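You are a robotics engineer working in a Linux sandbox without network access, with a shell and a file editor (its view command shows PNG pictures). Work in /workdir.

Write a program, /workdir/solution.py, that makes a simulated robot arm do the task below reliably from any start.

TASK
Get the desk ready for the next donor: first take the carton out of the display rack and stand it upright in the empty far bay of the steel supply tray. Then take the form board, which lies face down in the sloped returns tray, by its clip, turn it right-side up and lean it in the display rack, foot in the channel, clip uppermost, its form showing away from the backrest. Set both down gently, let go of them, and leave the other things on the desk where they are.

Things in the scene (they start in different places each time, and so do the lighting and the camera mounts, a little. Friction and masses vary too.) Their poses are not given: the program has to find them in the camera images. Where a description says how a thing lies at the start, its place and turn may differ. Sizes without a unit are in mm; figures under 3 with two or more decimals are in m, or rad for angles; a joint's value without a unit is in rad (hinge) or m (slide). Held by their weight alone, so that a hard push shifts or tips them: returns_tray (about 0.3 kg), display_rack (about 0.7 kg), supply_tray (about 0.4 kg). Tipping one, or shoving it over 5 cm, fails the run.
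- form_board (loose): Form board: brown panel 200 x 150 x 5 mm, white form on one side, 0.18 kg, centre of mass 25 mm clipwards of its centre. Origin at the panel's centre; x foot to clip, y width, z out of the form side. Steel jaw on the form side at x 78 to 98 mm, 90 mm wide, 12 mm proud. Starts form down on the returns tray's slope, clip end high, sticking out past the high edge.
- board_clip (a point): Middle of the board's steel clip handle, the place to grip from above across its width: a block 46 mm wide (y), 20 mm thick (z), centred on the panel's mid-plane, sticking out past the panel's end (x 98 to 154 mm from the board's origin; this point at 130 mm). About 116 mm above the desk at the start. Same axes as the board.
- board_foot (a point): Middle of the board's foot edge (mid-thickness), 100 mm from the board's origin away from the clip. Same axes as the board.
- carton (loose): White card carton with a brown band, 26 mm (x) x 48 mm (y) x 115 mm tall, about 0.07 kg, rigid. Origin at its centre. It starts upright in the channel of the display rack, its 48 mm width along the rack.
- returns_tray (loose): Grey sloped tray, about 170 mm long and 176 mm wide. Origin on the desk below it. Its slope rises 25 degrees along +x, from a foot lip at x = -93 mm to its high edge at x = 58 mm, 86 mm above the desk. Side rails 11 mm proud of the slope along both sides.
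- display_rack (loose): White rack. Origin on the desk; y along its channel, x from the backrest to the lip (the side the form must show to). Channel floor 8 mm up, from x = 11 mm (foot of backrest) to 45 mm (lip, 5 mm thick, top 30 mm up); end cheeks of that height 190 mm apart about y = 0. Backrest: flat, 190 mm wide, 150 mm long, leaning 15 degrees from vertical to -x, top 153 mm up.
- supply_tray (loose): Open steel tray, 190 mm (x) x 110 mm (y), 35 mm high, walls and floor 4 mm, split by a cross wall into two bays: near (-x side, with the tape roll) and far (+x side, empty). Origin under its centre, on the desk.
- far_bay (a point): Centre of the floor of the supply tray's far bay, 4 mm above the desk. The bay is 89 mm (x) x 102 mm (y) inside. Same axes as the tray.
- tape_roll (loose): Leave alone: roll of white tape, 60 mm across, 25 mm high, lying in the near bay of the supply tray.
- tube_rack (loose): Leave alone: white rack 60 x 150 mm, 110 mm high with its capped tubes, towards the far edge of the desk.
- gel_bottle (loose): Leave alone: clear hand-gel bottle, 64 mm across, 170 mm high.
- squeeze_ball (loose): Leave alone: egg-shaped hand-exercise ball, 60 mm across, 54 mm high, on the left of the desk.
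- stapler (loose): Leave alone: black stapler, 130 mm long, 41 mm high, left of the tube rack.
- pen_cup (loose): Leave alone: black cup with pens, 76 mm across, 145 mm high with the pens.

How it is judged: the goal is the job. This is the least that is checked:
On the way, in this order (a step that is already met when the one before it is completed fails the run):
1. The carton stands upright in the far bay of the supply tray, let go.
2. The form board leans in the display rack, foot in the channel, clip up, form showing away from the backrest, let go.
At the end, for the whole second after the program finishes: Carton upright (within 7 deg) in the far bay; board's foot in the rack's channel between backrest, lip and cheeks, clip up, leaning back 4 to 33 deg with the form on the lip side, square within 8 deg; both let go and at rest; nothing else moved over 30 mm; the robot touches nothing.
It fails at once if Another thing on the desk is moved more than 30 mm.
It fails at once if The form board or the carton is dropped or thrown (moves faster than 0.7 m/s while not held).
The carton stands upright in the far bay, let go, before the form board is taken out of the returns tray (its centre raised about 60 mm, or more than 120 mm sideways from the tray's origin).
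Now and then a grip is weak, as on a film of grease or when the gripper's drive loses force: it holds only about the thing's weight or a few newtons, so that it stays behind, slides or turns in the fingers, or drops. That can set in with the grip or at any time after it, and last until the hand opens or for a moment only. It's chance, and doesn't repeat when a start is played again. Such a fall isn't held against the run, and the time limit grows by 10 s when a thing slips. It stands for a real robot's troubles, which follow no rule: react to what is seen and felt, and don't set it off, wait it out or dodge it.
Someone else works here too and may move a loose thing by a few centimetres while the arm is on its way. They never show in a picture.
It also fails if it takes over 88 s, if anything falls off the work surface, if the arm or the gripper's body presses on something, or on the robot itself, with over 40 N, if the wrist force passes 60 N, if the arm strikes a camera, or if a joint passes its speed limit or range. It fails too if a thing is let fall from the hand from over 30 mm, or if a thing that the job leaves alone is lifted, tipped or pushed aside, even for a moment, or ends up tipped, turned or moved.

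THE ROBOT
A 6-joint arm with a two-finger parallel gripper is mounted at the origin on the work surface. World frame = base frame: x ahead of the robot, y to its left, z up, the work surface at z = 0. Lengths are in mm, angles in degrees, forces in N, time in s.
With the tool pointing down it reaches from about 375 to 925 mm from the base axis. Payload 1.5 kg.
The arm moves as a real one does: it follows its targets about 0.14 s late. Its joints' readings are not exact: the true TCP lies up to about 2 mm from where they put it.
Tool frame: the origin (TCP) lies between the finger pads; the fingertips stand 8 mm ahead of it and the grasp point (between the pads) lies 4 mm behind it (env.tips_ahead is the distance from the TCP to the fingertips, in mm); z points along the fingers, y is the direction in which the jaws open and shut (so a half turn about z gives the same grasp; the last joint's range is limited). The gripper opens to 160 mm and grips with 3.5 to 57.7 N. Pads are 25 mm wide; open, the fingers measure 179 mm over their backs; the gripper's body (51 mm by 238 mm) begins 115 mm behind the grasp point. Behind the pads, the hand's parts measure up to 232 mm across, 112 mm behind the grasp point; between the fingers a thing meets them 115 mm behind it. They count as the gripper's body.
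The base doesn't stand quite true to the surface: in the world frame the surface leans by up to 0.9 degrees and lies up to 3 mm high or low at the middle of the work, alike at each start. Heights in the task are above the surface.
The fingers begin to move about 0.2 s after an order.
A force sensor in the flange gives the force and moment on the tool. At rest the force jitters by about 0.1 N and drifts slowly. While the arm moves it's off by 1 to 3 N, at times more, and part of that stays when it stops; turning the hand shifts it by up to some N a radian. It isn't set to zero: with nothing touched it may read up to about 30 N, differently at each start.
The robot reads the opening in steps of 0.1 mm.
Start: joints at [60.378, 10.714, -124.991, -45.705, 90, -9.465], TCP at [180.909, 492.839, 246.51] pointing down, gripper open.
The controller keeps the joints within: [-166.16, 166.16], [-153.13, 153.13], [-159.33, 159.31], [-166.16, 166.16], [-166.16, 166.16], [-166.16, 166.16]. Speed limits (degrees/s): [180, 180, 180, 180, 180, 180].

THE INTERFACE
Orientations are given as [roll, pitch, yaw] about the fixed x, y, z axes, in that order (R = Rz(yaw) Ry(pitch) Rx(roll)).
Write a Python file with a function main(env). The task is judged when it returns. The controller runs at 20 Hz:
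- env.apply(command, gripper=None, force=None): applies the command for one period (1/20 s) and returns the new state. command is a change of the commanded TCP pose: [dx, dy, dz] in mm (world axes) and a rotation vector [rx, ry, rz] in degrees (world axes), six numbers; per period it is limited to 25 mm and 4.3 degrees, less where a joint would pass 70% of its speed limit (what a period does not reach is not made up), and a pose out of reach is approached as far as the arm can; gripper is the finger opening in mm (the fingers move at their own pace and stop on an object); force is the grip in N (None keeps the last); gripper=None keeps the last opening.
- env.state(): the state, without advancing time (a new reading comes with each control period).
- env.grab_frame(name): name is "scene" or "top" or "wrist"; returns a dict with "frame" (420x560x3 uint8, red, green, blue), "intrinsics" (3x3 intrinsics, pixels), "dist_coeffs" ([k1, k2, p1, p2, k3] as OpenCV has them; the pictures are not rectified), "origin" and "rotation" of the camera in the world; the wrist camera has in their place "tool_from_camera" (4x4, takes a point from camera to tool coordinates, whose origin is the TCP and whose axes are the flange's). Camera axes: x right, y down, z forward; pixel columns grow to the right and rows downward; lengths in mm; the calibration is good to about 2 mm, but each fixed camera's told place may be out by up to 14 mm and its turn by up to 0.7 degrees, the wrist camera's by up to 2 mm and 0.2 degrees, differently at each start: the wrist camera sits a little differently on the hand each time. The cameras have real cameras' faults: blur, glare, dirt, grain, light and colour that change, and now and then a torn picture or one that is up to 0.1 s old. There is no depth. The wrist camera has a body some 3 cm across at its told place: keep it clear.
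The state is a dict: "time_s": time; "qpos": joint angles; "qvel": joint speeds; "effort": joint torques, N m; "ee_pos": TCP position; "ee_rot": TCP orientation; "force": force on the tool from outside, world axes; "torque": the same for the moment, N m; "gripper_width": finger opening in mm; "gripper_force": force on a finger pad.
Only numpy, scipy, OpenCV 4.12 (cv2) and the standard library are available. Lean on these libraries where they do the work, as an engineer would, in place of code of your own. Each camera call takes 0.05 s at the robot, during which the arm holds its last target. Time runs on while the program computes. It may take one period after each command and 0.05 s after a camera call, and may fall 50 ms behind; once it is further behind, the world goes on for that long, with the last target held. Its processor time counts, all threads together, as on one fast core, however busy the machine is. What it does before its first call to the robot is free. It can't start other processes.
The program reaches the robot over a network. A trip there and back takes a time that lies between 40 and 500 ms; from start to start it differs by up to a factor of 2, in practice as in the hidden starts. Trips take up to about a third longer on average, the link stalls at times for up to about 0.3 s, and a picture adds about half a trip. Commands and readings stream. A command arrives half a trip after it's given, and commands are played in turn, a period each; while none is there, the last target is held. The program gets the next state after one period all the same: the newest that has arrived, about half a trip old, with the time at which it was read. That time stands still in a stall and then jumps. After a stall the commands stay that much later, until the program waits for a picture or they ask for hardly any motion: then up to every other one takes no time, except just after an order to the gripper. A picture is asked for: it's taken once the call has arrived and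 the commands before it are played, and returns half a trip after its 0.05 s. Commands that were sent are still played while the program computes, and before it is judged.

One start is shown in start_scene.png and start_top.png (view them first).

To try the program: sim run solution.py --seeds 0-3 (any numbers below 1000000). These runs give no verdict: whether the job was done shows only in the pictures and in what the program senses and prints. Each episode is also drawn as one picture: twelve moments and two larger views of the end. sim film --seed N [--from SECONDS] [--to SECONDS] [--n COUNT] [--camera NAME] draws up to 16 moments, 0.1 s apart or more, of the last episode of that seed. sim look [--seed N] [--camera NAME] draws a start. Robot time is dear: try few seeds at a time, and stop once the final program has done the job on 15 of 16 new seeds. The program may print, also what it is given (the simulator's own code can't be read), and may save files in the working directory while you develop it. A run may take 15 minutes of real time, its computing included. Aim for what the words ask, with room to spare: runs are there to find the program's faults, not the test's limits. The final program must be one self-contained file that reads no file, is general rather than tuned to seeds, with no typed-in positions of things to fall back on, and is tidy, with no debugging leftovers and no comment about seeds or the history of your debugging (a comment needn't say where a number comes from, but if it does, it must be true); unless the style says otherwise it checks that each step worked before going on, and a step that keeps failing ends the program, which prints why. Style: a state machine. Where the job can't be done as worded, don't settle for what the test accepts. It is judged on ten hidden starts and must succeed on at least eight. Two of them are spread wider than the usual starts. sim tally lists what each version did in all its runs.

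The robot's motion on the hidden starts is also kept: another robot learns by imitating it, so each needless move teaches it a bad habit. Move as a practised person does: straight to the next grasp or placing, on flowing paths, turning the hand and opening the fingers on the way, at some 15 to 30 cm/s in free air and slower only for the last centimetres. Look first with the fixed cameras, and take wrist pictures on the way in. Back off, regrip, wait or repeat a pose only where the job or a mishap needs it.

View /workdir/start_scene.png

View /workdir/start_top.png

```bash
cd /workdir; ls -la; sim --help; sim run --help; sim look --help; sim film --help; nproc; python3 -c "import cv2,scipy,numpy;print(cv2.__version__,scipy.__version__,numpy.__version__)"; pip list 2>/dev/null
```

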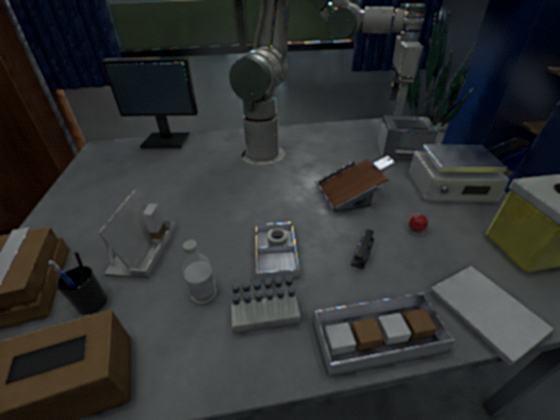

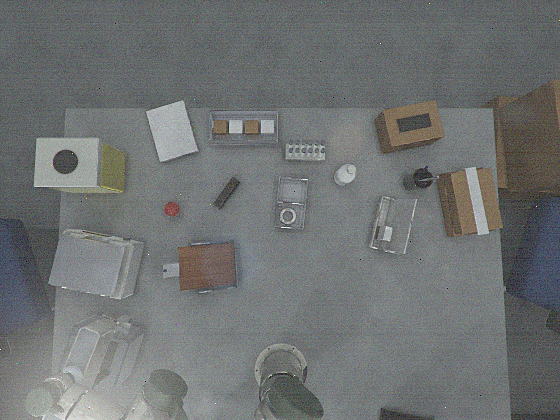

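```text
total 840
drwxr-xr-x  3 agent agent   4096 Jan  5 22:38 .
drwxr-xr-x 23 root  root    4096 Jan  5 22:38 ..
drwxr-xr-x  2 agent agent   4096 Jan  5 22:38 pics
-rw-r--r--  1 agent agent 317622 Jan  1  1970 start_scene.png
-rw-r--r--  1 agent agent 524338 Jan  1  1970 start_top.png
usage: sim [-h] {run,look,film,tally} ...

positional arguments:
  {run,look,film,tally}

options:
  -h, --help            show this help message and exit
usage: sim run [-h] [--seeds SEEDS] [--film] program

positional arguments:
  program

options:
  -h, --help     show this help message and exit
  --seeds SEEDS
  --film
usage: sim look [-h] [--seed SEED] [--camera CAMERA]

options:
  -h, --help       show this help message and exit
  --seed SEED
  --camera CAMERA
usage: sim film [-h] [--seed SEED] [--from START] [--to STOP] [--n N]
                [--camera CAMERA]

options:
  -h, --help       show this help message and exit
  --seed SEED
  --from START
  --to STOP
  --n N
  --camera CAMERA
4
4.12.0 1.16.1 2.3.5
```

```bash
cd /workdir; ls pics; mkdir -p data; cat > grab.py <<'E'
import numpy as np, pickle, os, time
def main(env):
    d={'state':env.state()}
    for n in ['top','scene','wrist']:
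        d[n]=[]
        for i in range(3):
            d[n].append(env.grab_frame(n)); print(n, env.state()['time_s'])
    k=len([f for f in os.listdir('data') if f.startswith('g')])
    pickle.dump(d,open('data/g%d_%d.pkl'%(k,int(time.time()*1000)%100000),'wb'))
    print(k,d['state'],dir(env))
    for n in ['top','scene','wrist']: print(n,{a:b for a,b in d[n][0].items() if a!='frame'})
E
time sim run grab.py --seeds 0-1; ls data pics
```

```text
seed 0: ran (2.8 s)
  peaks (forces smoothed over 0.04 s; joint_speed as a share of its limit): {'wrist_N': 0.12, 'joint_speed': 0.0}
  printed:
    top 0.125
    top 0.2667
    top 0.45
    scene 0.6167
    scene 0.8
    scene 0.975
    wrist 1.125
    wrist 1.2917
    wrist 1.4583
    0 {'time_s': 0.0, 'qpos': array([  60.37472164,   10.71807554, -125.45801388,  -45.37423274,
             89.99962772,   -9.46550388]), 'qvel': array([ 0.03704634, -0.01684368, -0.16035255, -0.01539918, -0.09976304,
            0.0001784 ]), 'effort': array([ 1.30039461e-01, -3.47889241e+01,  1.96203608e+01, -5.02251260e+00,
            1.44393161e-03,  1.06823182e-02]), 'ee_pos': array([178.12228206, 487.86859397, 241.73312284]), 'ee_rot': array([-179.86849049,    0.79099975,   69.84113592]), 'force': array([ 2.84721994,  5.32928532, -8.91742598]), 'torque': array([ 0.13343636, -0.16853478, -0.05735181]), 'gripper_force': 0.0, 'gripper_width': 159.942} ['Unreachable', '__class__', '__delattr__', '__dict__', '__dir__', '__doc__', '__eq__', '__format__', '__ge__', '__getattribute__', '__getstate__', '__gt__', '__hash__', '__init__', '__init_subclass__', '__le__', '__lt__', '__module__', '__ne__', '__new__', '__reduce__', '__reduce_ex__', '__repr__', '__setattr__', '__sizeof__', '__str__', '__subclasshook__', '__weakref__', 'apply', 'grab_frame', 'state', 'tips_ahead']
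    top {'intrinsics': array([[320.55625,   0.     , 281.67   ],
           [  0.     , 320.6525 , 203.83875],
           [  0.     ,   0.     ,   1.     ]]), 'dist_coeffs': array([-0.0326 ,  0.03686, -0.00016, -0.00024, -0.01284]), 'origin': array([ 497.3368202 ,  -10.37214145, 1236.1937228 ]), 'rotation': array([-1.74493776e+02, -4.88957278e-02, -9.07471153e+01])}
    scene {'intrinsics': array([[293. ,   0. , 283. ],
           [  0. , 293. , 217.5],
           [  0. ,   0. ,   1. ]]), 'dist_coeffs': array([-0.0303,  0.    ,  0.    ,  0.    ,  0.    ]), 'origin': array([1180.86356766, -122.55232903,  656.88059289]), 'rotation': array([-132.69292287,   -0.63035717,   78.81579305])}
    wrist {'intrinsics': array([[378.35 ,   0.   , 280.375],
           [  0.   , 378.175, 209.85 ],
           [  0.   ,   0.   ,   1.   ]]), 'dist_coeffs': array([-0.028 ,  0.0185,  0.    ,  0.    ,  0.    ]), 'tool_from_camera': array([[ 4.52149912e-05, -9.76056056e-01, -2.17519132e-01,
             6.84118032e+01],
           [ 9.99999993e-01,  2.00390566e-05,  1.17947088e-04,
             2.51657348e+00],
           [-1.10764092e-04, -2.17519136e-01,  9.76056050e-01,
            -1.90530840e+02],
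           [ 0.00000000e+00,  0.00000000e+00,  0.00000000e+00,
             1.00000000e+00]])}
seed 1: ran (3.0 s)
  peaks (forces smoothed over 0.04 s; joint_speed as a share of its limit): {'wrist_N': 0.12, 'joint_speed': 0.0}
  printed:
    top 0.1333
    top 0.3333
    top 0.5333
    scene 0.7
    scene 0.875
    scene 1.0833
    wrist 1.2667
    wrist 1.4333
    wrist 1.6583
    1 {'time_s': 0.0, 'qpos': array([  60.37486306,   10.71820514, -125.45821109,  -45.37437351,
             89.99966767,   -9.46512983]), 'qvel': array([-0.04112263,  0.03825999, -0.14368046,  0.02694197,  0.1177568 ,
            0.09880969]), 'effort': array([ 1.36543678e-01, -3.48282551e+01,  1.96352057e+01, -5.01805832e+00,
            3.45879716e-02,  2.66158699e-02]), 'ee_pos': array([178.12026517, 487.86798116, 241.73096876]), 'ee_rot': array([-179.86842564,    0.79117756,   69.84090366]), 'force': array([ 0.75409178, -5.18257116, -2.30223116]), 'torque': array([-0.05067137,  0.02405329, -0.05953575]), 'gripper_force': 0.0, 'gripper_width': 159.942} ['Unreachable', '__class__', '__delattr__', '__dict__', '__dir__', '__doc__', '__eq__', '__format__', '__ge__', '__getattribute__', '__getstate__', '__gt__', '__hash__', '__init__', '__init_subclass__', '__le__', '__lt__', '__module__', '__ne__', '__new__', '__reduce__', '__reduce_ex__', '__repr__', '__setattr__', '__sizeof__', '__str__', '__subclasshook__', '__weakref__', 'apply', 'grab_frame', 'state', 'tips_ahead']
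    top {'intrinsics': array([[320.55625,   0.     , 281.67   ],
           [  0.     , 320.6525 , 203.83875],
           [  0.     ,   0.     ,   1.     ]]), 'dist_coeffs': array([-0.0326 ,  0.03686, -0.00016, -0.00024, -0.01284]), 'origin': array([ 469.85396803,    3.21313971, 1250.75286249]), 'rotation': array([-173.91169965,    0.49462125,  -91.13325657])}
    scene {'intrinsics': array([[293. ,   0. , 283. ],
           [  0. , 293. , 217.5],
           [  0. ,   0. ,   1. ]]), 'dist_coeffs': array([-0.0303,  0.    ,  0.    ,  0.    ,  0.    ]), 'origin': array([1187.37775167, -141.60685444,  610.87107515]), 'rotation': array([-130.8377667 ,   -0.76109249,   76.39123101])}
    wrist {'intrinsics': array([[378.35 ,   0.   , 280.375],
           [  0.   , 378.175, 209.85 ],
           [  0.   ,   0.   ,   1.   ]]), 'dist_coeffs': array([-0.028 ,  0.0185,  0.    ,  0.    ,  0.    ]), 'tool_from_camera': array([[ 4.52149912e-05, -9.76056056e-01, -2.17519132e-01,
             6.84118188e+01],
           [ 9.99999993e-01,  2.00390566e-05,  1.17947088e-04,
             2.51614118e+00],
           [-1.10764092e-04, -2.17519136e-01,  9.76056050e-01,
            -1.90531769e+02],
           [ 0.00000000e+00,  0.00000000e+00,  0.00000000e+00,
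             1.00000000e+00]])}
2 run
data:
g0_49609.pkl
g1_50937.pkl

pics:

real	0m9.522s
user	0m0.038s
sys	0m0.019s
```

```bash
cd /workdir; for s in 2 3 4 5 6 7 ; do sim look --seed $s --camera top; done; sim look --seed 2; ls pics; sim tally
```

```text
picture: /workdir/pics/look_1.png
picture: /workdir/pics/look_2.png
picture: /workdir/pics/look_3.png
picture: /workdir/pics/look_4.png
picture: /workdir/pics/look_5.png
picture: /workdir/pics/look_6.png
picture: /workdir/pics/look_7.png
look_1.png
look_2.png
look_3.png
look_4.png
look_5.png
look_6.png
look_7.png
version 1, grab.py: 2 runs, on seeds 0-1; peak wrist force 0 N, highest fall 0 mm, largest shift of a thing to be left alone 0 mm
The program as it stands hasn't run.
```

```bash
cd /workdir; python3 -c "
import cv2,numpy as np
I=[cv2.imread(f'pics/look_{i}.png') for i in range(1,8)]
print([i.shape for i in I])
c=[cv2.resize(i[80:340,100:480],None,fx=2,fy=2,interpolation=cv2.INTER_CUBIC) for i in I[:6]]
cv2.imwrite('m.png',np.vstack([np.hstack(c[i:i+2]) for i in (0,2,4)]))
"
```

View /workdir/m.png

View /workdir/pics/look_7.png

```text
[(420, 560, 3), (420, 560, 3), (420, 560, 3), (420, 560, 3), (420, 560, 3), (420, 560, 3), (420, 560, 3)]
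```

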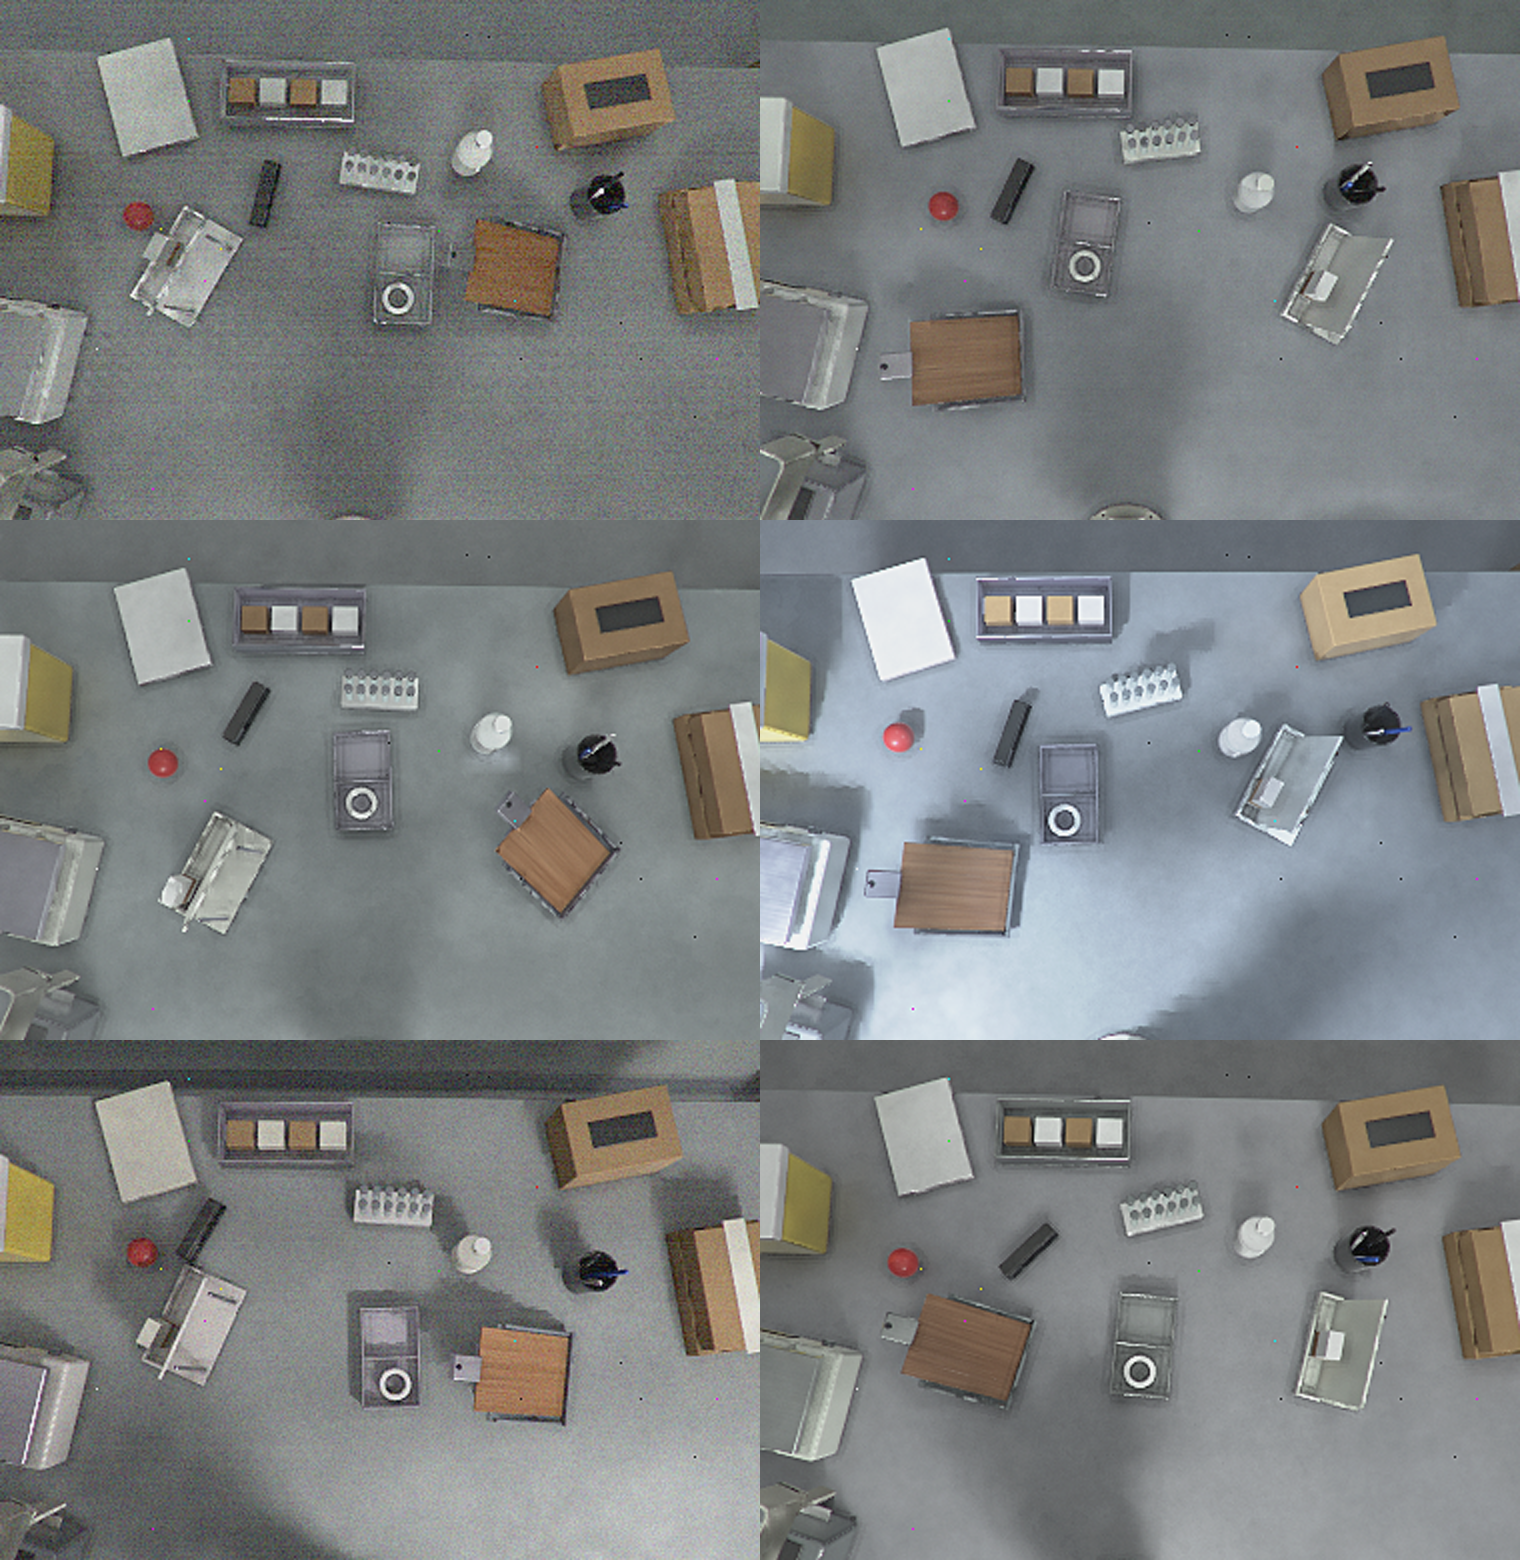

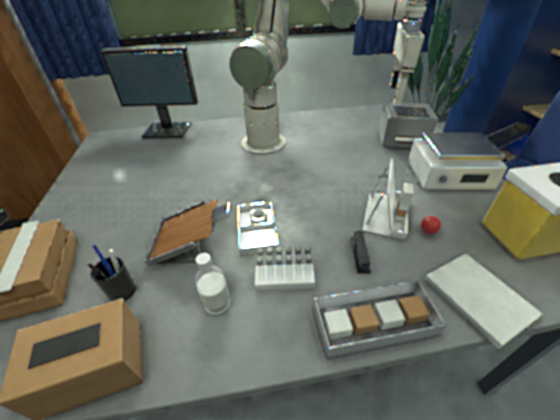

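```bash
cd /workdir; cat > survey.py <<'E'
import numpy as np, pickle, os, time
from scipy.spatial.transform import Rotation as R
def main(env):
    log=[]; fr=[]
    s=env.state(); P=[s['ee_pos'].copy(), R.from_euler('xyz',s['ee_rot'],degrees=True)]
    def shot(n):
        f=env.grab_frame(n); f['name']=n; f['state']=env.state(); fr.append(f)
    def go(p,yaw,tilt,g=None):
        Rt=R.from_euler('xyz',[180,tilt,yaw],degrees=True)
        d=np.array(p)-P[0]; w=(Rt*P[1].inv()).as_rotvec(degrees=True)
        n=int(max(np.linalg.norm(d)/220,np.linalg.norm(w)/40,0.5)*20)
        u=np.linspace(0,1,n+1); u=np.diff(3*u*u-2*u**3)
        for k in list(u)+[0]*9:
            s=env.apply(np.r_[d*k,w*k],gripper=g); P[0]=P[0]+d*k; P[1]=R.from_rotvec(w*k,degrees=True)*P[1]
            log.append((P[0].copy(),P[1].as_matrix(),s))
        shot('wrist'); print(np.round(s['ee_pos']-P[0],2),np.round((R.from_euler('xyz',s['ee_rot'],degrees=True)*P[1].inv()).as_rotvec(degrees=True),2),np.round(s['qpos']),np.round(s['force'],1),s['time_s'])
    for n in ['top','scene','top','scene']: shot(n)
    go([450,380,260],90,35,80)
    go([450,230,260],90,0)
    go([620,0,240],90,0,48)
    go([600,-330,240],62,10,80)
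    go([600,-450,230],62,0)
    go([580,-470,300],62,-35,46)
    go([520,-450,240],0,-10,160)
    shot('top');shot('scene')
    pickle.dump((log,fr),open('data/survey.pkl','wb'))
E
sim run survey.py --seeds 3; python3 -c "
import cv2,numpy as np,pickle
log,fr=pickle.load(open('data/survey.pkl','rb'))
c=[cv2.resize(f['frame'][...,::-1],None,fx=1.6,fy=1.6,interpolation=cv2.INTER_CUBIC) for f in fr[4:11]+fr[-1:]]
cv2.imwrite('m.png',np.vstack([np.hstack(c[i:i+2]) for i in (0,2)]))
cv2.imwrite('m2.png',np.vstack([np.hstack(c[i:i+2]) for i in (4,6)]))
"
```

View /workdir/m.png

View /workdir/m2.png

```text
seed 3: ran (14.67 s)
  peaks (forces smoothed over 0.04 s; joint_speed as a share of its limit): {'wrist_N': 3.48, 'joint_speed': 0.45}
  printed:
    [1.63 4.55 3.62] [0.72 0.04 0.07] [ 43.  29. -85.   1.  66. -42.] [ 1.5  0.2 -0.8] 2.3833
    [3.49 5.46 6.26] [ 0.76 -0.29  0.05] [  17.    7. -126.  -43.   91.  -73.] [ 1.9  0.1 -0.1] 3.875
    [2.25 5.51 4.17] [ 0.82 -0.07  0.04] [  -8.   22. -109.  -41.   91.  -98.] [ 2.1  0.4 -0. ] 5.8083
    [2.97 5.87 4.86] [ 0.65 -0.49  0.1 ] [-32.  29. -98. -38.  81. -94.] [ 2.6 -0.1 -0.2] 7.9333
    [2.07 5.3  3.64] [ 0.67 -0.37 -0.02] [ -43.   37.  -85.  -31.   91. -105.] [ 2.3 -0.1 -0.2] 9.0417
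    [2.28 5.05 4.66] [ 0.58 -0.4  -0.05] [ -56.   39.  -65.    5.  121. -123.] [ 1.9 -0.7  0.7] 10.5333
    [3.01 4.45 6.24] [-0.18 -0.91 -0.02] [ -51.   28. -106.  -50.   98.  -50.] [ 2.9 -1.5  0.5] 12.8083
seed 3 drawn, picture: /workdir/pics/film_3_3.png
1 run
```

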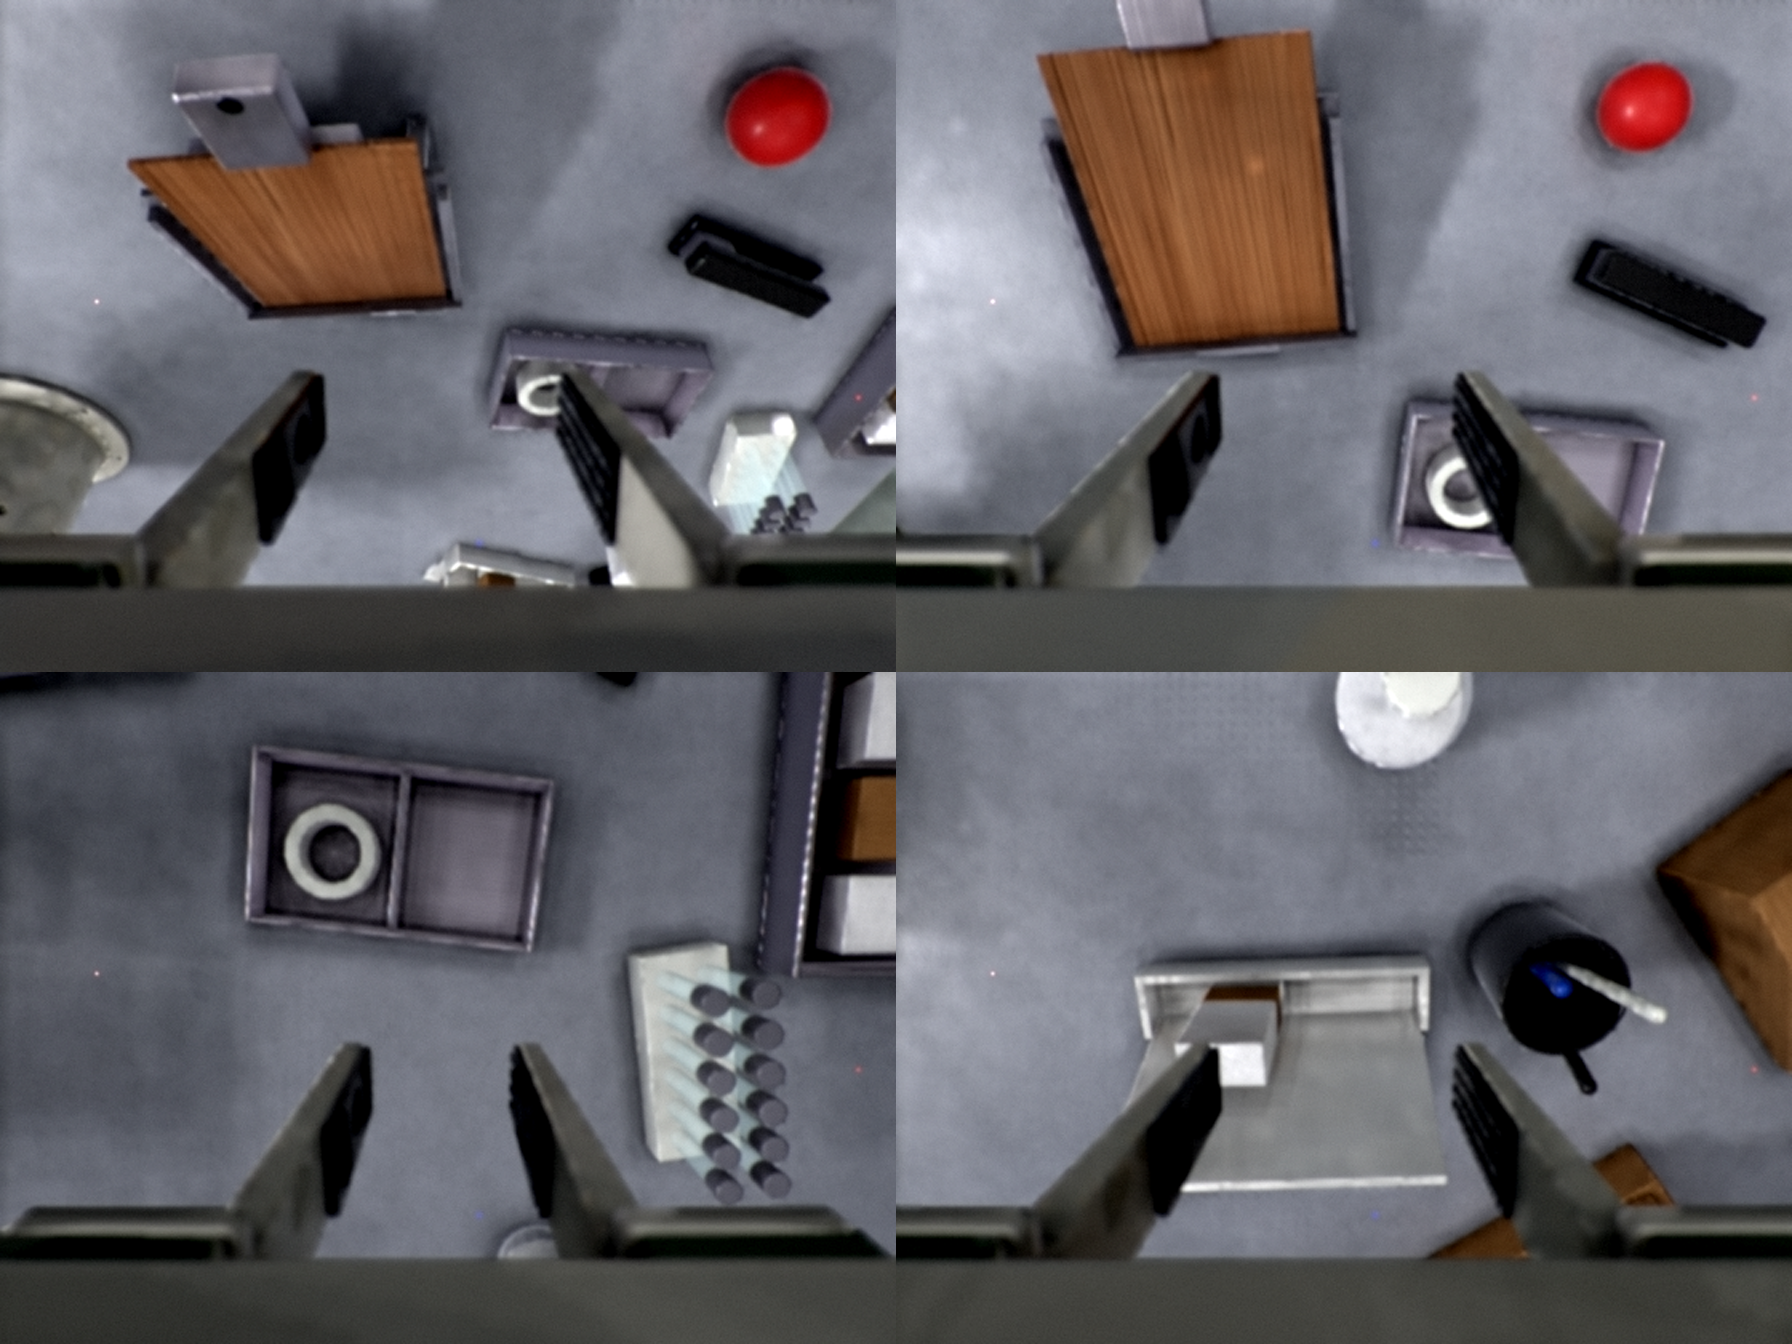

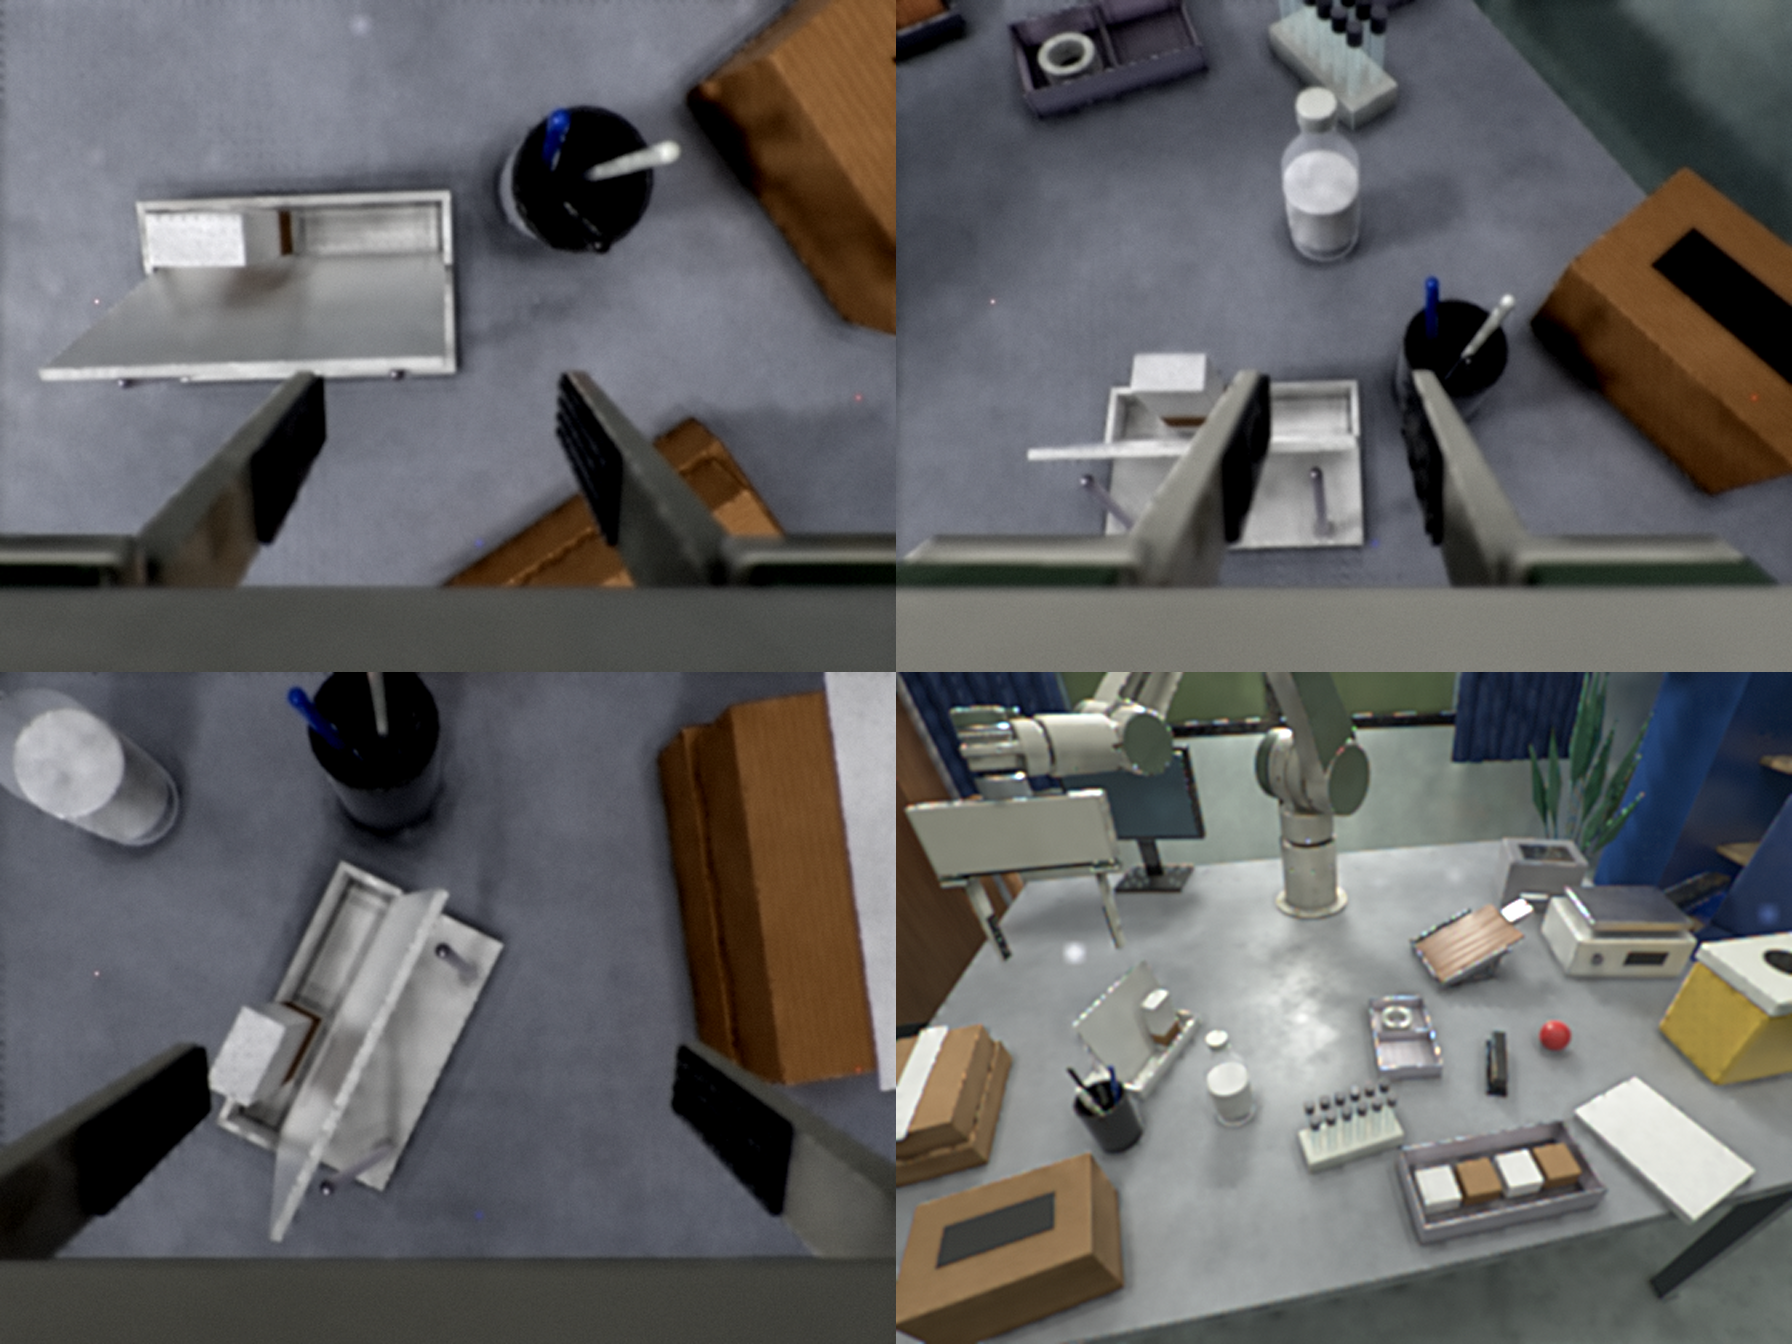

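```bash
cd /workdir; cat > kin.py <<'E'
import numpy as np,pickle
from scipy.spatial.transform import Rotation as R
from scipy.optimize import least_squares
np.set_printoptions(precision=2,suppress=True,linewidth=200)
log,fr=pickle.load(open('data/survey.pkl','rb'))
Q=np.radians([l[2]['qpos'] for l in log]);P=np.array([l[2]['ee_pos'] for l in log]);Ro=R.from_euler('xyz',[l[2]['ee_rot'] for l in log],degrees=True)
import itertools
rz=lambda a:R.from_euler('z',a);ry=lambda a:R.from_euler('y',a);rx=lambda a:R.from_euler('x',a)
R1=rz(Q[:,0]);R2=R1*ry(Q[:,1]);R3=R2*ry(-Q[:,2]);R4=R3*ry(Q[:,3])
for s5,s6 in itertools.product((1,-1),(1,-1)):
    R5=R4*rz(s5*Q[:,4]);R6=R5*ry(s6*Q[:,5]);E=R6.inv()*Ro
    e=(E*E.mean().inv()).magnitude().max();print(s5,s6,e)
    if e<.01:
        print(E.mean().as_matrix())
        cols=[R1.apply([0,0,1]),R1.apply([0,1,0]),R1.apply([1,0,0]),R2.apply([0,0,1]),R2.apply([1,0,0]),R3.apply([0,0,1]),R3.apply([1,0,0]),R4.apply([0,0,1]),Ro.apply([0,0,1])]
        A=np.stack(cols,-1).reshape(-1,len(cols));x=np.linalg.lstsq(A,P.ravel(),rcond=None)[0];print(x,np.abs(A@x-P.ravel()).max())
for f in fr[:4]: print(f['state']['time_s'],f['state']['ee_pos'])
off=np.array([180.909, 492.839, 246.51])-[178.12,487.87,241.73]
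for l in log[:95]: print(l[2]['time_s'],l[0]+off,l[2]['ee_pos']-l[0]-off,l[2]['force'],l[2]['torque'],l[2]['gripper_width'])
E
python3 kin.py
```

View /workdir/pics/film_3_3.png

```text
1 1 2.651554248935516
1 -1 1.624116267953978e-15
[[-0. -1. -0.]
 [ 0.  0. -1.]
 [ 1. -0.  0.]]
[339.56  86.33  -0.   420.47   0.   333.94   0.   206.47 267.17] 1.1368683772161603e-12
-1 1 0.9619757017142243
-1 -1 2.639636696425826
0.125 [178.11 487.85 241.71]
0.2833 [178.12 487.86 241.79]
0.475 [178.1  487.86 241.79]
0.6333 [178.11 487.86 241.79]
0.6833 [182.08 492.37 246.59] [-3.98 -4.51 -4.81] [2.45 0.02 0.4 ] [-0.   -0.03 -0.01] 159.942
0.7333 [185.49 491.02 246.82] [-7.38 -3.16 -5.03] [2.47 0.03 0.26] [-0.01 -0.04 -0.01] 159.942
0.7833 [190.93 488.86 247.18] [-12.82  -1.    -5.4 ] [2.34 0.27 0.35] [ 0.   -0.03 -0.02] 159.942
0.8167 [198.23 485.96 247.67] [-20.14   1.86  -5.91] [ 2.24 -0.07  0.15] [-0.01 -0.01 -0.02] 159.942
0.875 [207.2  482.4  248.28] [-28.29   5.3   -6.21] [ 1.56  0.26 -0.47] [ 0.    0.1  -0.03] 159.942
0.9333 [217.66 478.25 248.98] [-34.97   8.91  -5.68] [ 0.88 -0.28 -0.28] [ 0.    0.08 -0.02] 158.478
0.9833 [229.42 473.59 249.77] [-41.41  12.59  -5.01] [1.4  0.58 0.  ] [ 0.05  0.06 -0.02] 151.76799999999997
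1.0333 [242.29 468.48 250.63] [-47.47  15.59  -4.89] [ 1.16  0.96 -0.93] [ 0.05  0.02 -0.02] 142.74
1.075 [256.09 463.01 251.56] [-54.89  18.65  -5.33] [ 1.42  0.34 -0.87] [ 0.07  0.02 -0.02] 134.688
1.1333 [270.63 457.24 252.54] [-59.2   20.16  -5.77] [ 0.89  0.84 -0.88] [ 0.09  0.07 -0.02] 122.976
1.1833 [285.72 451.25 253.55] [-63.46  21.84  -6.15] [ 1.71 -0.71 -0.82] [ 0.12  0.04 -0.02] 112.97200000000001
1.2333 [301.19 445.11 254.59] [-66.74  23.39  -6.28] [0.77 0.86 0.57] [ 0.15  0.03 -0.02] 102.84599999999999
1.2833 [316.85 438.9  255.65] [-69.08  24.67  -6.27] [ 2.01  0.07 -0.35] [ 0.19 -0.   -0.01] 92.72
1.3333 [332.5  432.69 256.7 ] [-70.55  25.53  -6.26] [ 1.85 -0.37  0.81] [ 0.22 -0.01 -0.02] 84.54599999999999
1.3833 [347.97 426.55 257.74] [-71.26  26.01  -6.28] [ 1.02 -0.07  1.15] [ 0.27 -0.03 -0.02] 81.618
1.425 [363.07 420.56 258.75] [-73.7   27.1   -6.47] [3.   0.32 1.12] [ 0.3  -0.03 -0.  ] 80.642
1.475 [377.61 414.8  259.73] [-72.79  26.85  -6.47] [ 3.52  0.3  -0.16] [ 0.34 -0.04 -0.01] 80.276
1.525 [391.41 409.32 260.66] [-71.04  26.24  -6.45] [ 1.08 -1.41 -0.6 ] [ 0.38 -0.06  0.  ] 80.032
1.575 [404.28 404.22 261.52] [-68.44  25.27  -6.4 ] [ 1.47 -0.75  0.41] [ 0.43 -0.07  0.01] 80.032
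1.6333 [416.03 399.55 262.31] [-62.49  22.93  -6.2 ] [ 1.41 -0.85  0.33] [ 0.46 -0.08  0.  ] 80.032
1.6833 [426.49 395.4  263.01] [-58.27  21.26  -6.12] [4.16 0.43 0.69] [ 0.51 -0.08  0.01] 80.032
1.7333 [435.46 391.84 263.62] [-53.23  19.24  -6.01] [ 4.56 -0.94  0.92] [ 0.54 -0.09  0.02] 80.032
1.7833 [442.77 388.95 264.11] [-47.36  16.87  -5.86] [ 2.82  0.09 -0.78] [ 0.58 -0.08  0.02] 80.032
1.8167 [448.21 386.79 264.47] [-44.59  15.74  -5.84] [ 2.88 -0.11 -0.74] [ 0.6  -0.09  0.03] 80.032
1.875 [451.61 385.44 264.7 ] [-34.86  11.81  -5.48] [ 3.3  -0.86 -1.91] [ 0.63 -0.09  0.04] 80.032
1.925 [452.79 384.97 264.78] [-26.24   8.32  -5.16] [ 3.2  -0.88 -1.29] [ 0.65 -0.11  0.04] 80.032
1.9833 [452.79 384.97 264.78] [-16.77   4.49  -4.81] [ 3.48 -0.24 -0.59] [ 0.68 -0.11  0.06] 80.032
2.0333 [452.79 384.97 264.78] [-10.55   1.96  -4.61] [ 1.8   0.29 -0.47] [ 0.69 -0.11  0.06] 80.032
2.075 [452.79 384.97 264.78] [-6.77  0.43 -4.47] [ 2.24  0.34 -0.82] [ 0.71 -0.12  0.06] 80.032
2.125 [452.79 384.97 264.78] [-3.98 -0.59 -4.06] [ 2.59 -0.31 -0.91] [ 0.71 -0.09  0.06] 80.032
2.175 [452.79 384.97 264.78] [-2.67 -0.75 -3.19] [ 1.93  0.01 -1.31] [ 0.71 -0.04  0.02] 80.032
2.225 [452.79 384.97 264.78] [-2.06 -0.47 -2.13] [ 1.73 -0.1  -0.52] [ 0.71 -0.01  0.  ] 80.032
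2.2833 [452.79 384.97 264.78] [-1.44 -0.22 -1.41] [ 1.91  0.58 -0.4 ] [ 0.71 -0.02  0.02] 80.032
2.3333 [452.79 384.97 264.78] [-1.2  -0.47 -1.3 ] [ 1.95 -0.04 -0.96] [ 0.71 -0.02  0.02] 80.032
2.3833 [452.79 384.97 264.78] [-1.16 -0.42 -1.16] [ 1.48  0.2  -0.79] [ 0.71 -0.02  0.  ] 80.032
2.625 [452.79 383.47 264.78] [-0.53  1.59 -0.23] [ 2.06  0.11 -1.04] [ 0.72 -0.   -0.  ] 80.032
2.675 [452.79 379.23 264.78] [-0.4   5.77 -0.17] [ 1.92 -0.04 -1.02] [ 0.7  -0.02  0.01] 80.032
2.7167 [452.79 372.6  264.78] [-0.4  12.39 -0.15] [ 1.73  0.26 -1.13] [ 0.73 -0.01  0.  ] 80.032
2.775 [452.79 363.96 264.78] [-0.24 20.85  0.04] [ 1.7   0.14 -1.09] [ 0.74  0.01 -0.01] 80.032
2.825 [452.79 353.67 264.78] [ 0.23 30.68  0.13] [ 2.14  1.97 -0.66] [ 0.83 -0.03  0.02] 80.032
2.875 [452.79 342.1  264.78] [ 0.28 39.81 -0.2 ] [ 1.98  1.68 -1.5 ] [ 0.87 -0.    0.01] 80.032
2.925 [452.79 329.62 264.78] [ 0.26 47.14 -0.49] [ 1.78  2.35 -1.75] [ 0.84 -0.    0.01] 80.032
2.9667 [452.79 316.58 264.78] [ 0.27 54.03 -0.51] [ 2.71  1.51 -2.05] [ 0.8  -0.01  0.01] 80.032
3.025 [452.79 303.36 264.78] [ 0.31 56.42 -0.18] [ 1.84  1.14 -0.57] [ 0.71 -0.02  0.  ] 80.032
3.0667 [452.79 290.32 264.78] [ 0.39 60.4   0.23] [0.97 0.35 0.35] [ 0.65 -0.01  0.  ] 80.032
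3.1167 [452.79 277.83 264.78] [ 0.51 60.89  0.78] [ 0.1   2.05 -0.56] [ 0.55 -0.02  0.  ] 80.032
3.175 [452.79 266.26 264.78] [ 0.56 57.41  1.3 ] [ 1.55  2.56 -0.96] [ 0.45 -0.03 -0.01] 80.032
3.225 [452.79 255.97 264.78] [ 0.55 54.33  1.63] [ 2.04 -0.6   0.14] [ 0.37 -0.03 -0.01] 80.032
3.2583 [452.79 247.33 264.78] [ 0.52 54.02  1.78] [2.99 0.38 0.05] [ 0.3  -0.02 -0.01] 80.032
3.325 [452.79 240.71 264.78] [ 0.43 43.19  1.98] [ 2.66 -1.08  0.98] [ 0.17 -0.02 -0.  ] 80.032
3.375 [452.79 236.47 264.78] [ 0.37 35.16  2.07] [ 1.52 -0.94 -0.06] [ 0.1  -0.01 -0.01] 80.032
3.425 [452.79 234.97 264.78] [ 0.33 25.5   2.12] [ 0.87 -0.34  0.64] [ 0.01 -0.01 -0.01] 80.032
3.475 [452.79 234.97 264.78] [ 0.32 15.82  2.15] [ 2.02 -0.62  0.8 ] [-0.06 -0.01 -0.02] 80.032
3.5167 [452.79 234.97 264.78] [0.34 9.13 2.18] [ 1.64 -1.1   0.48] [-0.13 -0.   -0.01] 80.032
3.5667 [452.79 234.97 264.78] [0.41 3.09 2.2 ] [ 0.95 -1.48  0.7 ] [-0.18 -0.   -0.02] 80.032
3.6167 [452.79 234.97 264.78] [ 0.47 -0.23  2.26] [ 2.03 -1.74 -0.3 ] [-0.2   0.   -0.02] 80.032
3.6667 [452.79 234.97 264.78] [ 0.69 -0.86  2.39] [ 1.74 -0.61  0.19] [-0.11  0.01 -0.01] 80.032
3.725 [452.79 234.97 264.78] [ 0.98 -0.38  2.36] [2.13 0.34 0.04] [-0.04 -0.02 -0.02] 80.032
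3.7667 [452.79 234.97 264.78] [0.97 0.09 2.34] [2.2  0.26 0.3 ] [-0.04 -0.   -0.01] 80.032
3.8167 [452.79 234.97 264.78] [0.92 0.63 2.15] [2.37 0.75 0.5 ] [ 0.01 -0.01 -0.  ] 80.032
3.875 [452.79 234.97 264.78] [0.7  0.49 1.48] [ 1.94  0.07 -0.06] [-0.05 -0.02 -0.01] 80.032
4.1083 [453.52 233.97 264.69] [-0.8   1.59  0.32] [2.11 0.3  0.23] [-0.03 -0.02 -0.02] 80.032
4.15 [455.65 231.1  264.44] [-2.96  4.47  0.52] [2.26 0.26 0.13] [-0.03 -0.02 -0.01] 80.032
4.2083 [459.06 226.49 264.04] [-6.42  9.09  0.87] [1.96 0.56 0.22] [-0.    0.01 -0.01] 80.032
4.2583 [463.62 220.31 263.51] [-10.75  14.9    1.37] [1.91 0.86 0.26] [ 0.01  0.03 -0.01] 80.032
4.3083 [469.23 212.72 262.85] [-15.53  21.15   1.83] [1.7  1.03 0.58] [ 0.06  0.03 -0.01] 80.032
4.3583 [475.77 203.88 262.08] [-20.44  27.04   1.97] [1.09 0.24 0.12] [ 0.05  0.07 -0.02] 78.568
4.4 [483.12 193.93 261.21] [-25.44  33.33   2.2 ] [1.18 1.22 0.25] [ 0.05  0.09 -0.01] 73.078
4.4583 [491.17 183.04 260.26] [-28.26  37.36   2.62] [0.55 1.36 0.72] [ 0.04  0.06 -0.01] 62.83
4.5083 [499.8  171.37 259.25] [-31.02  41.64   3.26] [ 1.45  1.76 -0.37] [ 0.04  0.04 -0.02] 53.924
4.5583 [508.89 159.07 258.18] [-33.53  45.3    3.69] [ 1.24  1.7  -0.05] [ 0.03  0.03 -0.01] 50.02
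4.6083 [518.33 146.3  257.07] [-35.81  48.37   3.89] [1.81 1.4  0.18] [ 0.03  0.03 -0.02] 48.678
4.6583 [528.   133.21 255.93] [-37.65  50.78   4.01] [2.03 1.17 0.59] [ 0.02  0.02 -0.01] 48.312
4.7083 [537.79 119.97 254.78] [-39.04  52.58   4.09] [3.05 0.76 0.07] [-0.05 -0.03 -0.01] 48.068
4.75 [547.58 106.73 253.63] [-41.94  56.46   4.34] [ 2.13  0.89 -0.09] [-0.03  0.   -0.02] 48.068
4.8083 [557.25  93.64 252.49] [-41.43  55.93   4.26] [ 1.11  1.77 -1.49] [ 0.03  0.03 -0.02] 48.068
4.8583 [566.69  80.87 251.38] [-41.27  55.92   4.38] [ 1.88  1.68 -1.35] [-0.02 -0.01 -0.01] 47.946
4.9 [575.78  68.57 250.31] [-42.16  57.44   4.63] [ 1.09  1.73 -0.69] [-0.01 -0.   -0.02] 47.946
4.9583 [584.41  56.89 249.3 ] [-39.38  53.7    4.29] [ 1.7   0.89 -0.31] [-0.03 -0.01 -0.01] 47.946
5.0083 [592.46  46.01 248.35] [-37.87  51.42   3.9 ] [2.73 0.24 0.1 ] [-0.03 -0.01 -0.01] 47.946
5.0583 [599.81  36.06 247.48] [-35.86  48.48   3.45] [ 2.76 -0.17  0.3 ] [-0.04 -0.03 -0.02] 47.946
5.1083 [606.35  27.22 246.71] [-33.3   44.82   2.98] [ 2.81 -1.54 -0.48] [-0.04 -0.04 -0.01] 47.946
5.1583 [611.96  19.63 246.05] [-30.25  40.47   2.44] [ 3.07 -0.76  0.1 ] [-0.06 -0.04 -0.01] 47.946
5.2083 [616.52  13.45 245.52] [-26.7   35.43   1.84] [ 1.63 -1.11 -0.37] [-0.06 -0.05 -0.02] 47.946
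5.2583 [619.93   8.84 245.12] [-22.66  29.71   1.18] [ 3.61 -1.5   0.25] [-0.08 -0.04 -0.01] 47.946
5.3083 [622.05   5.96 244.87] [-18.11  23.31   0.46] [ 3.4  -0.88 -0.67] [-0.08 -0.05 -0.02] 47.946
5.3583 [622.79   4.97 244.78] [-13.06  16.23  -0.31] [ 3.35 -0.19  0.71] [-0.1  -0.07 -0.01] 47.946
5.4083 [622.79   4.97 244.78] [-8.35  9.58 -1.04] [ 2.79 -0.62  0.4 ] [-0.12 -0.07 -0.01] 47.946
5.45 [622.79   4.97 244.78] [-5.35  5.39 -1.43] [ 3.12 -0.83  0.38] [-0.14 -0.08 -0.01] 47.946
5.5 [622.79   4.97 244.78] [-2.76  2.1  -1.52] [ 2.48 -0.89 -0.48] [-0.13 -0.08 -0.02] 47.946
5.5583 [622.79   4.97 244.78] [-1.18  0.41 -1.24] [ 2.88 -0.38 -0.39] [-0.09 -0.06 -0.02] 47.946
5.6083 [622.79   4.97 244.78] [-0.72  0.32 -0.88] [2.3  0.19 0.03] [-0.05 -0.02 -0.01] 47.946
5.65 [622.79   4.97 244.78] [-0.56  0.55 -0.6 ] [2.21 0.64 0.32] [-0.01 -0.01 -0.02] 47.946
5.7083 [622.79   4.97 244.78] [-0.51  0.47 -0.6 ] [2.   0.65 0.37] [-0.03 -0.02 -0.02] 47.946
5.75 [622.79   4.97 244.78] [-0.61  0.35 -0.72] [ 2.15  0.23 -0.03] [-0.05 -0.01 -0.02] 47.946
```

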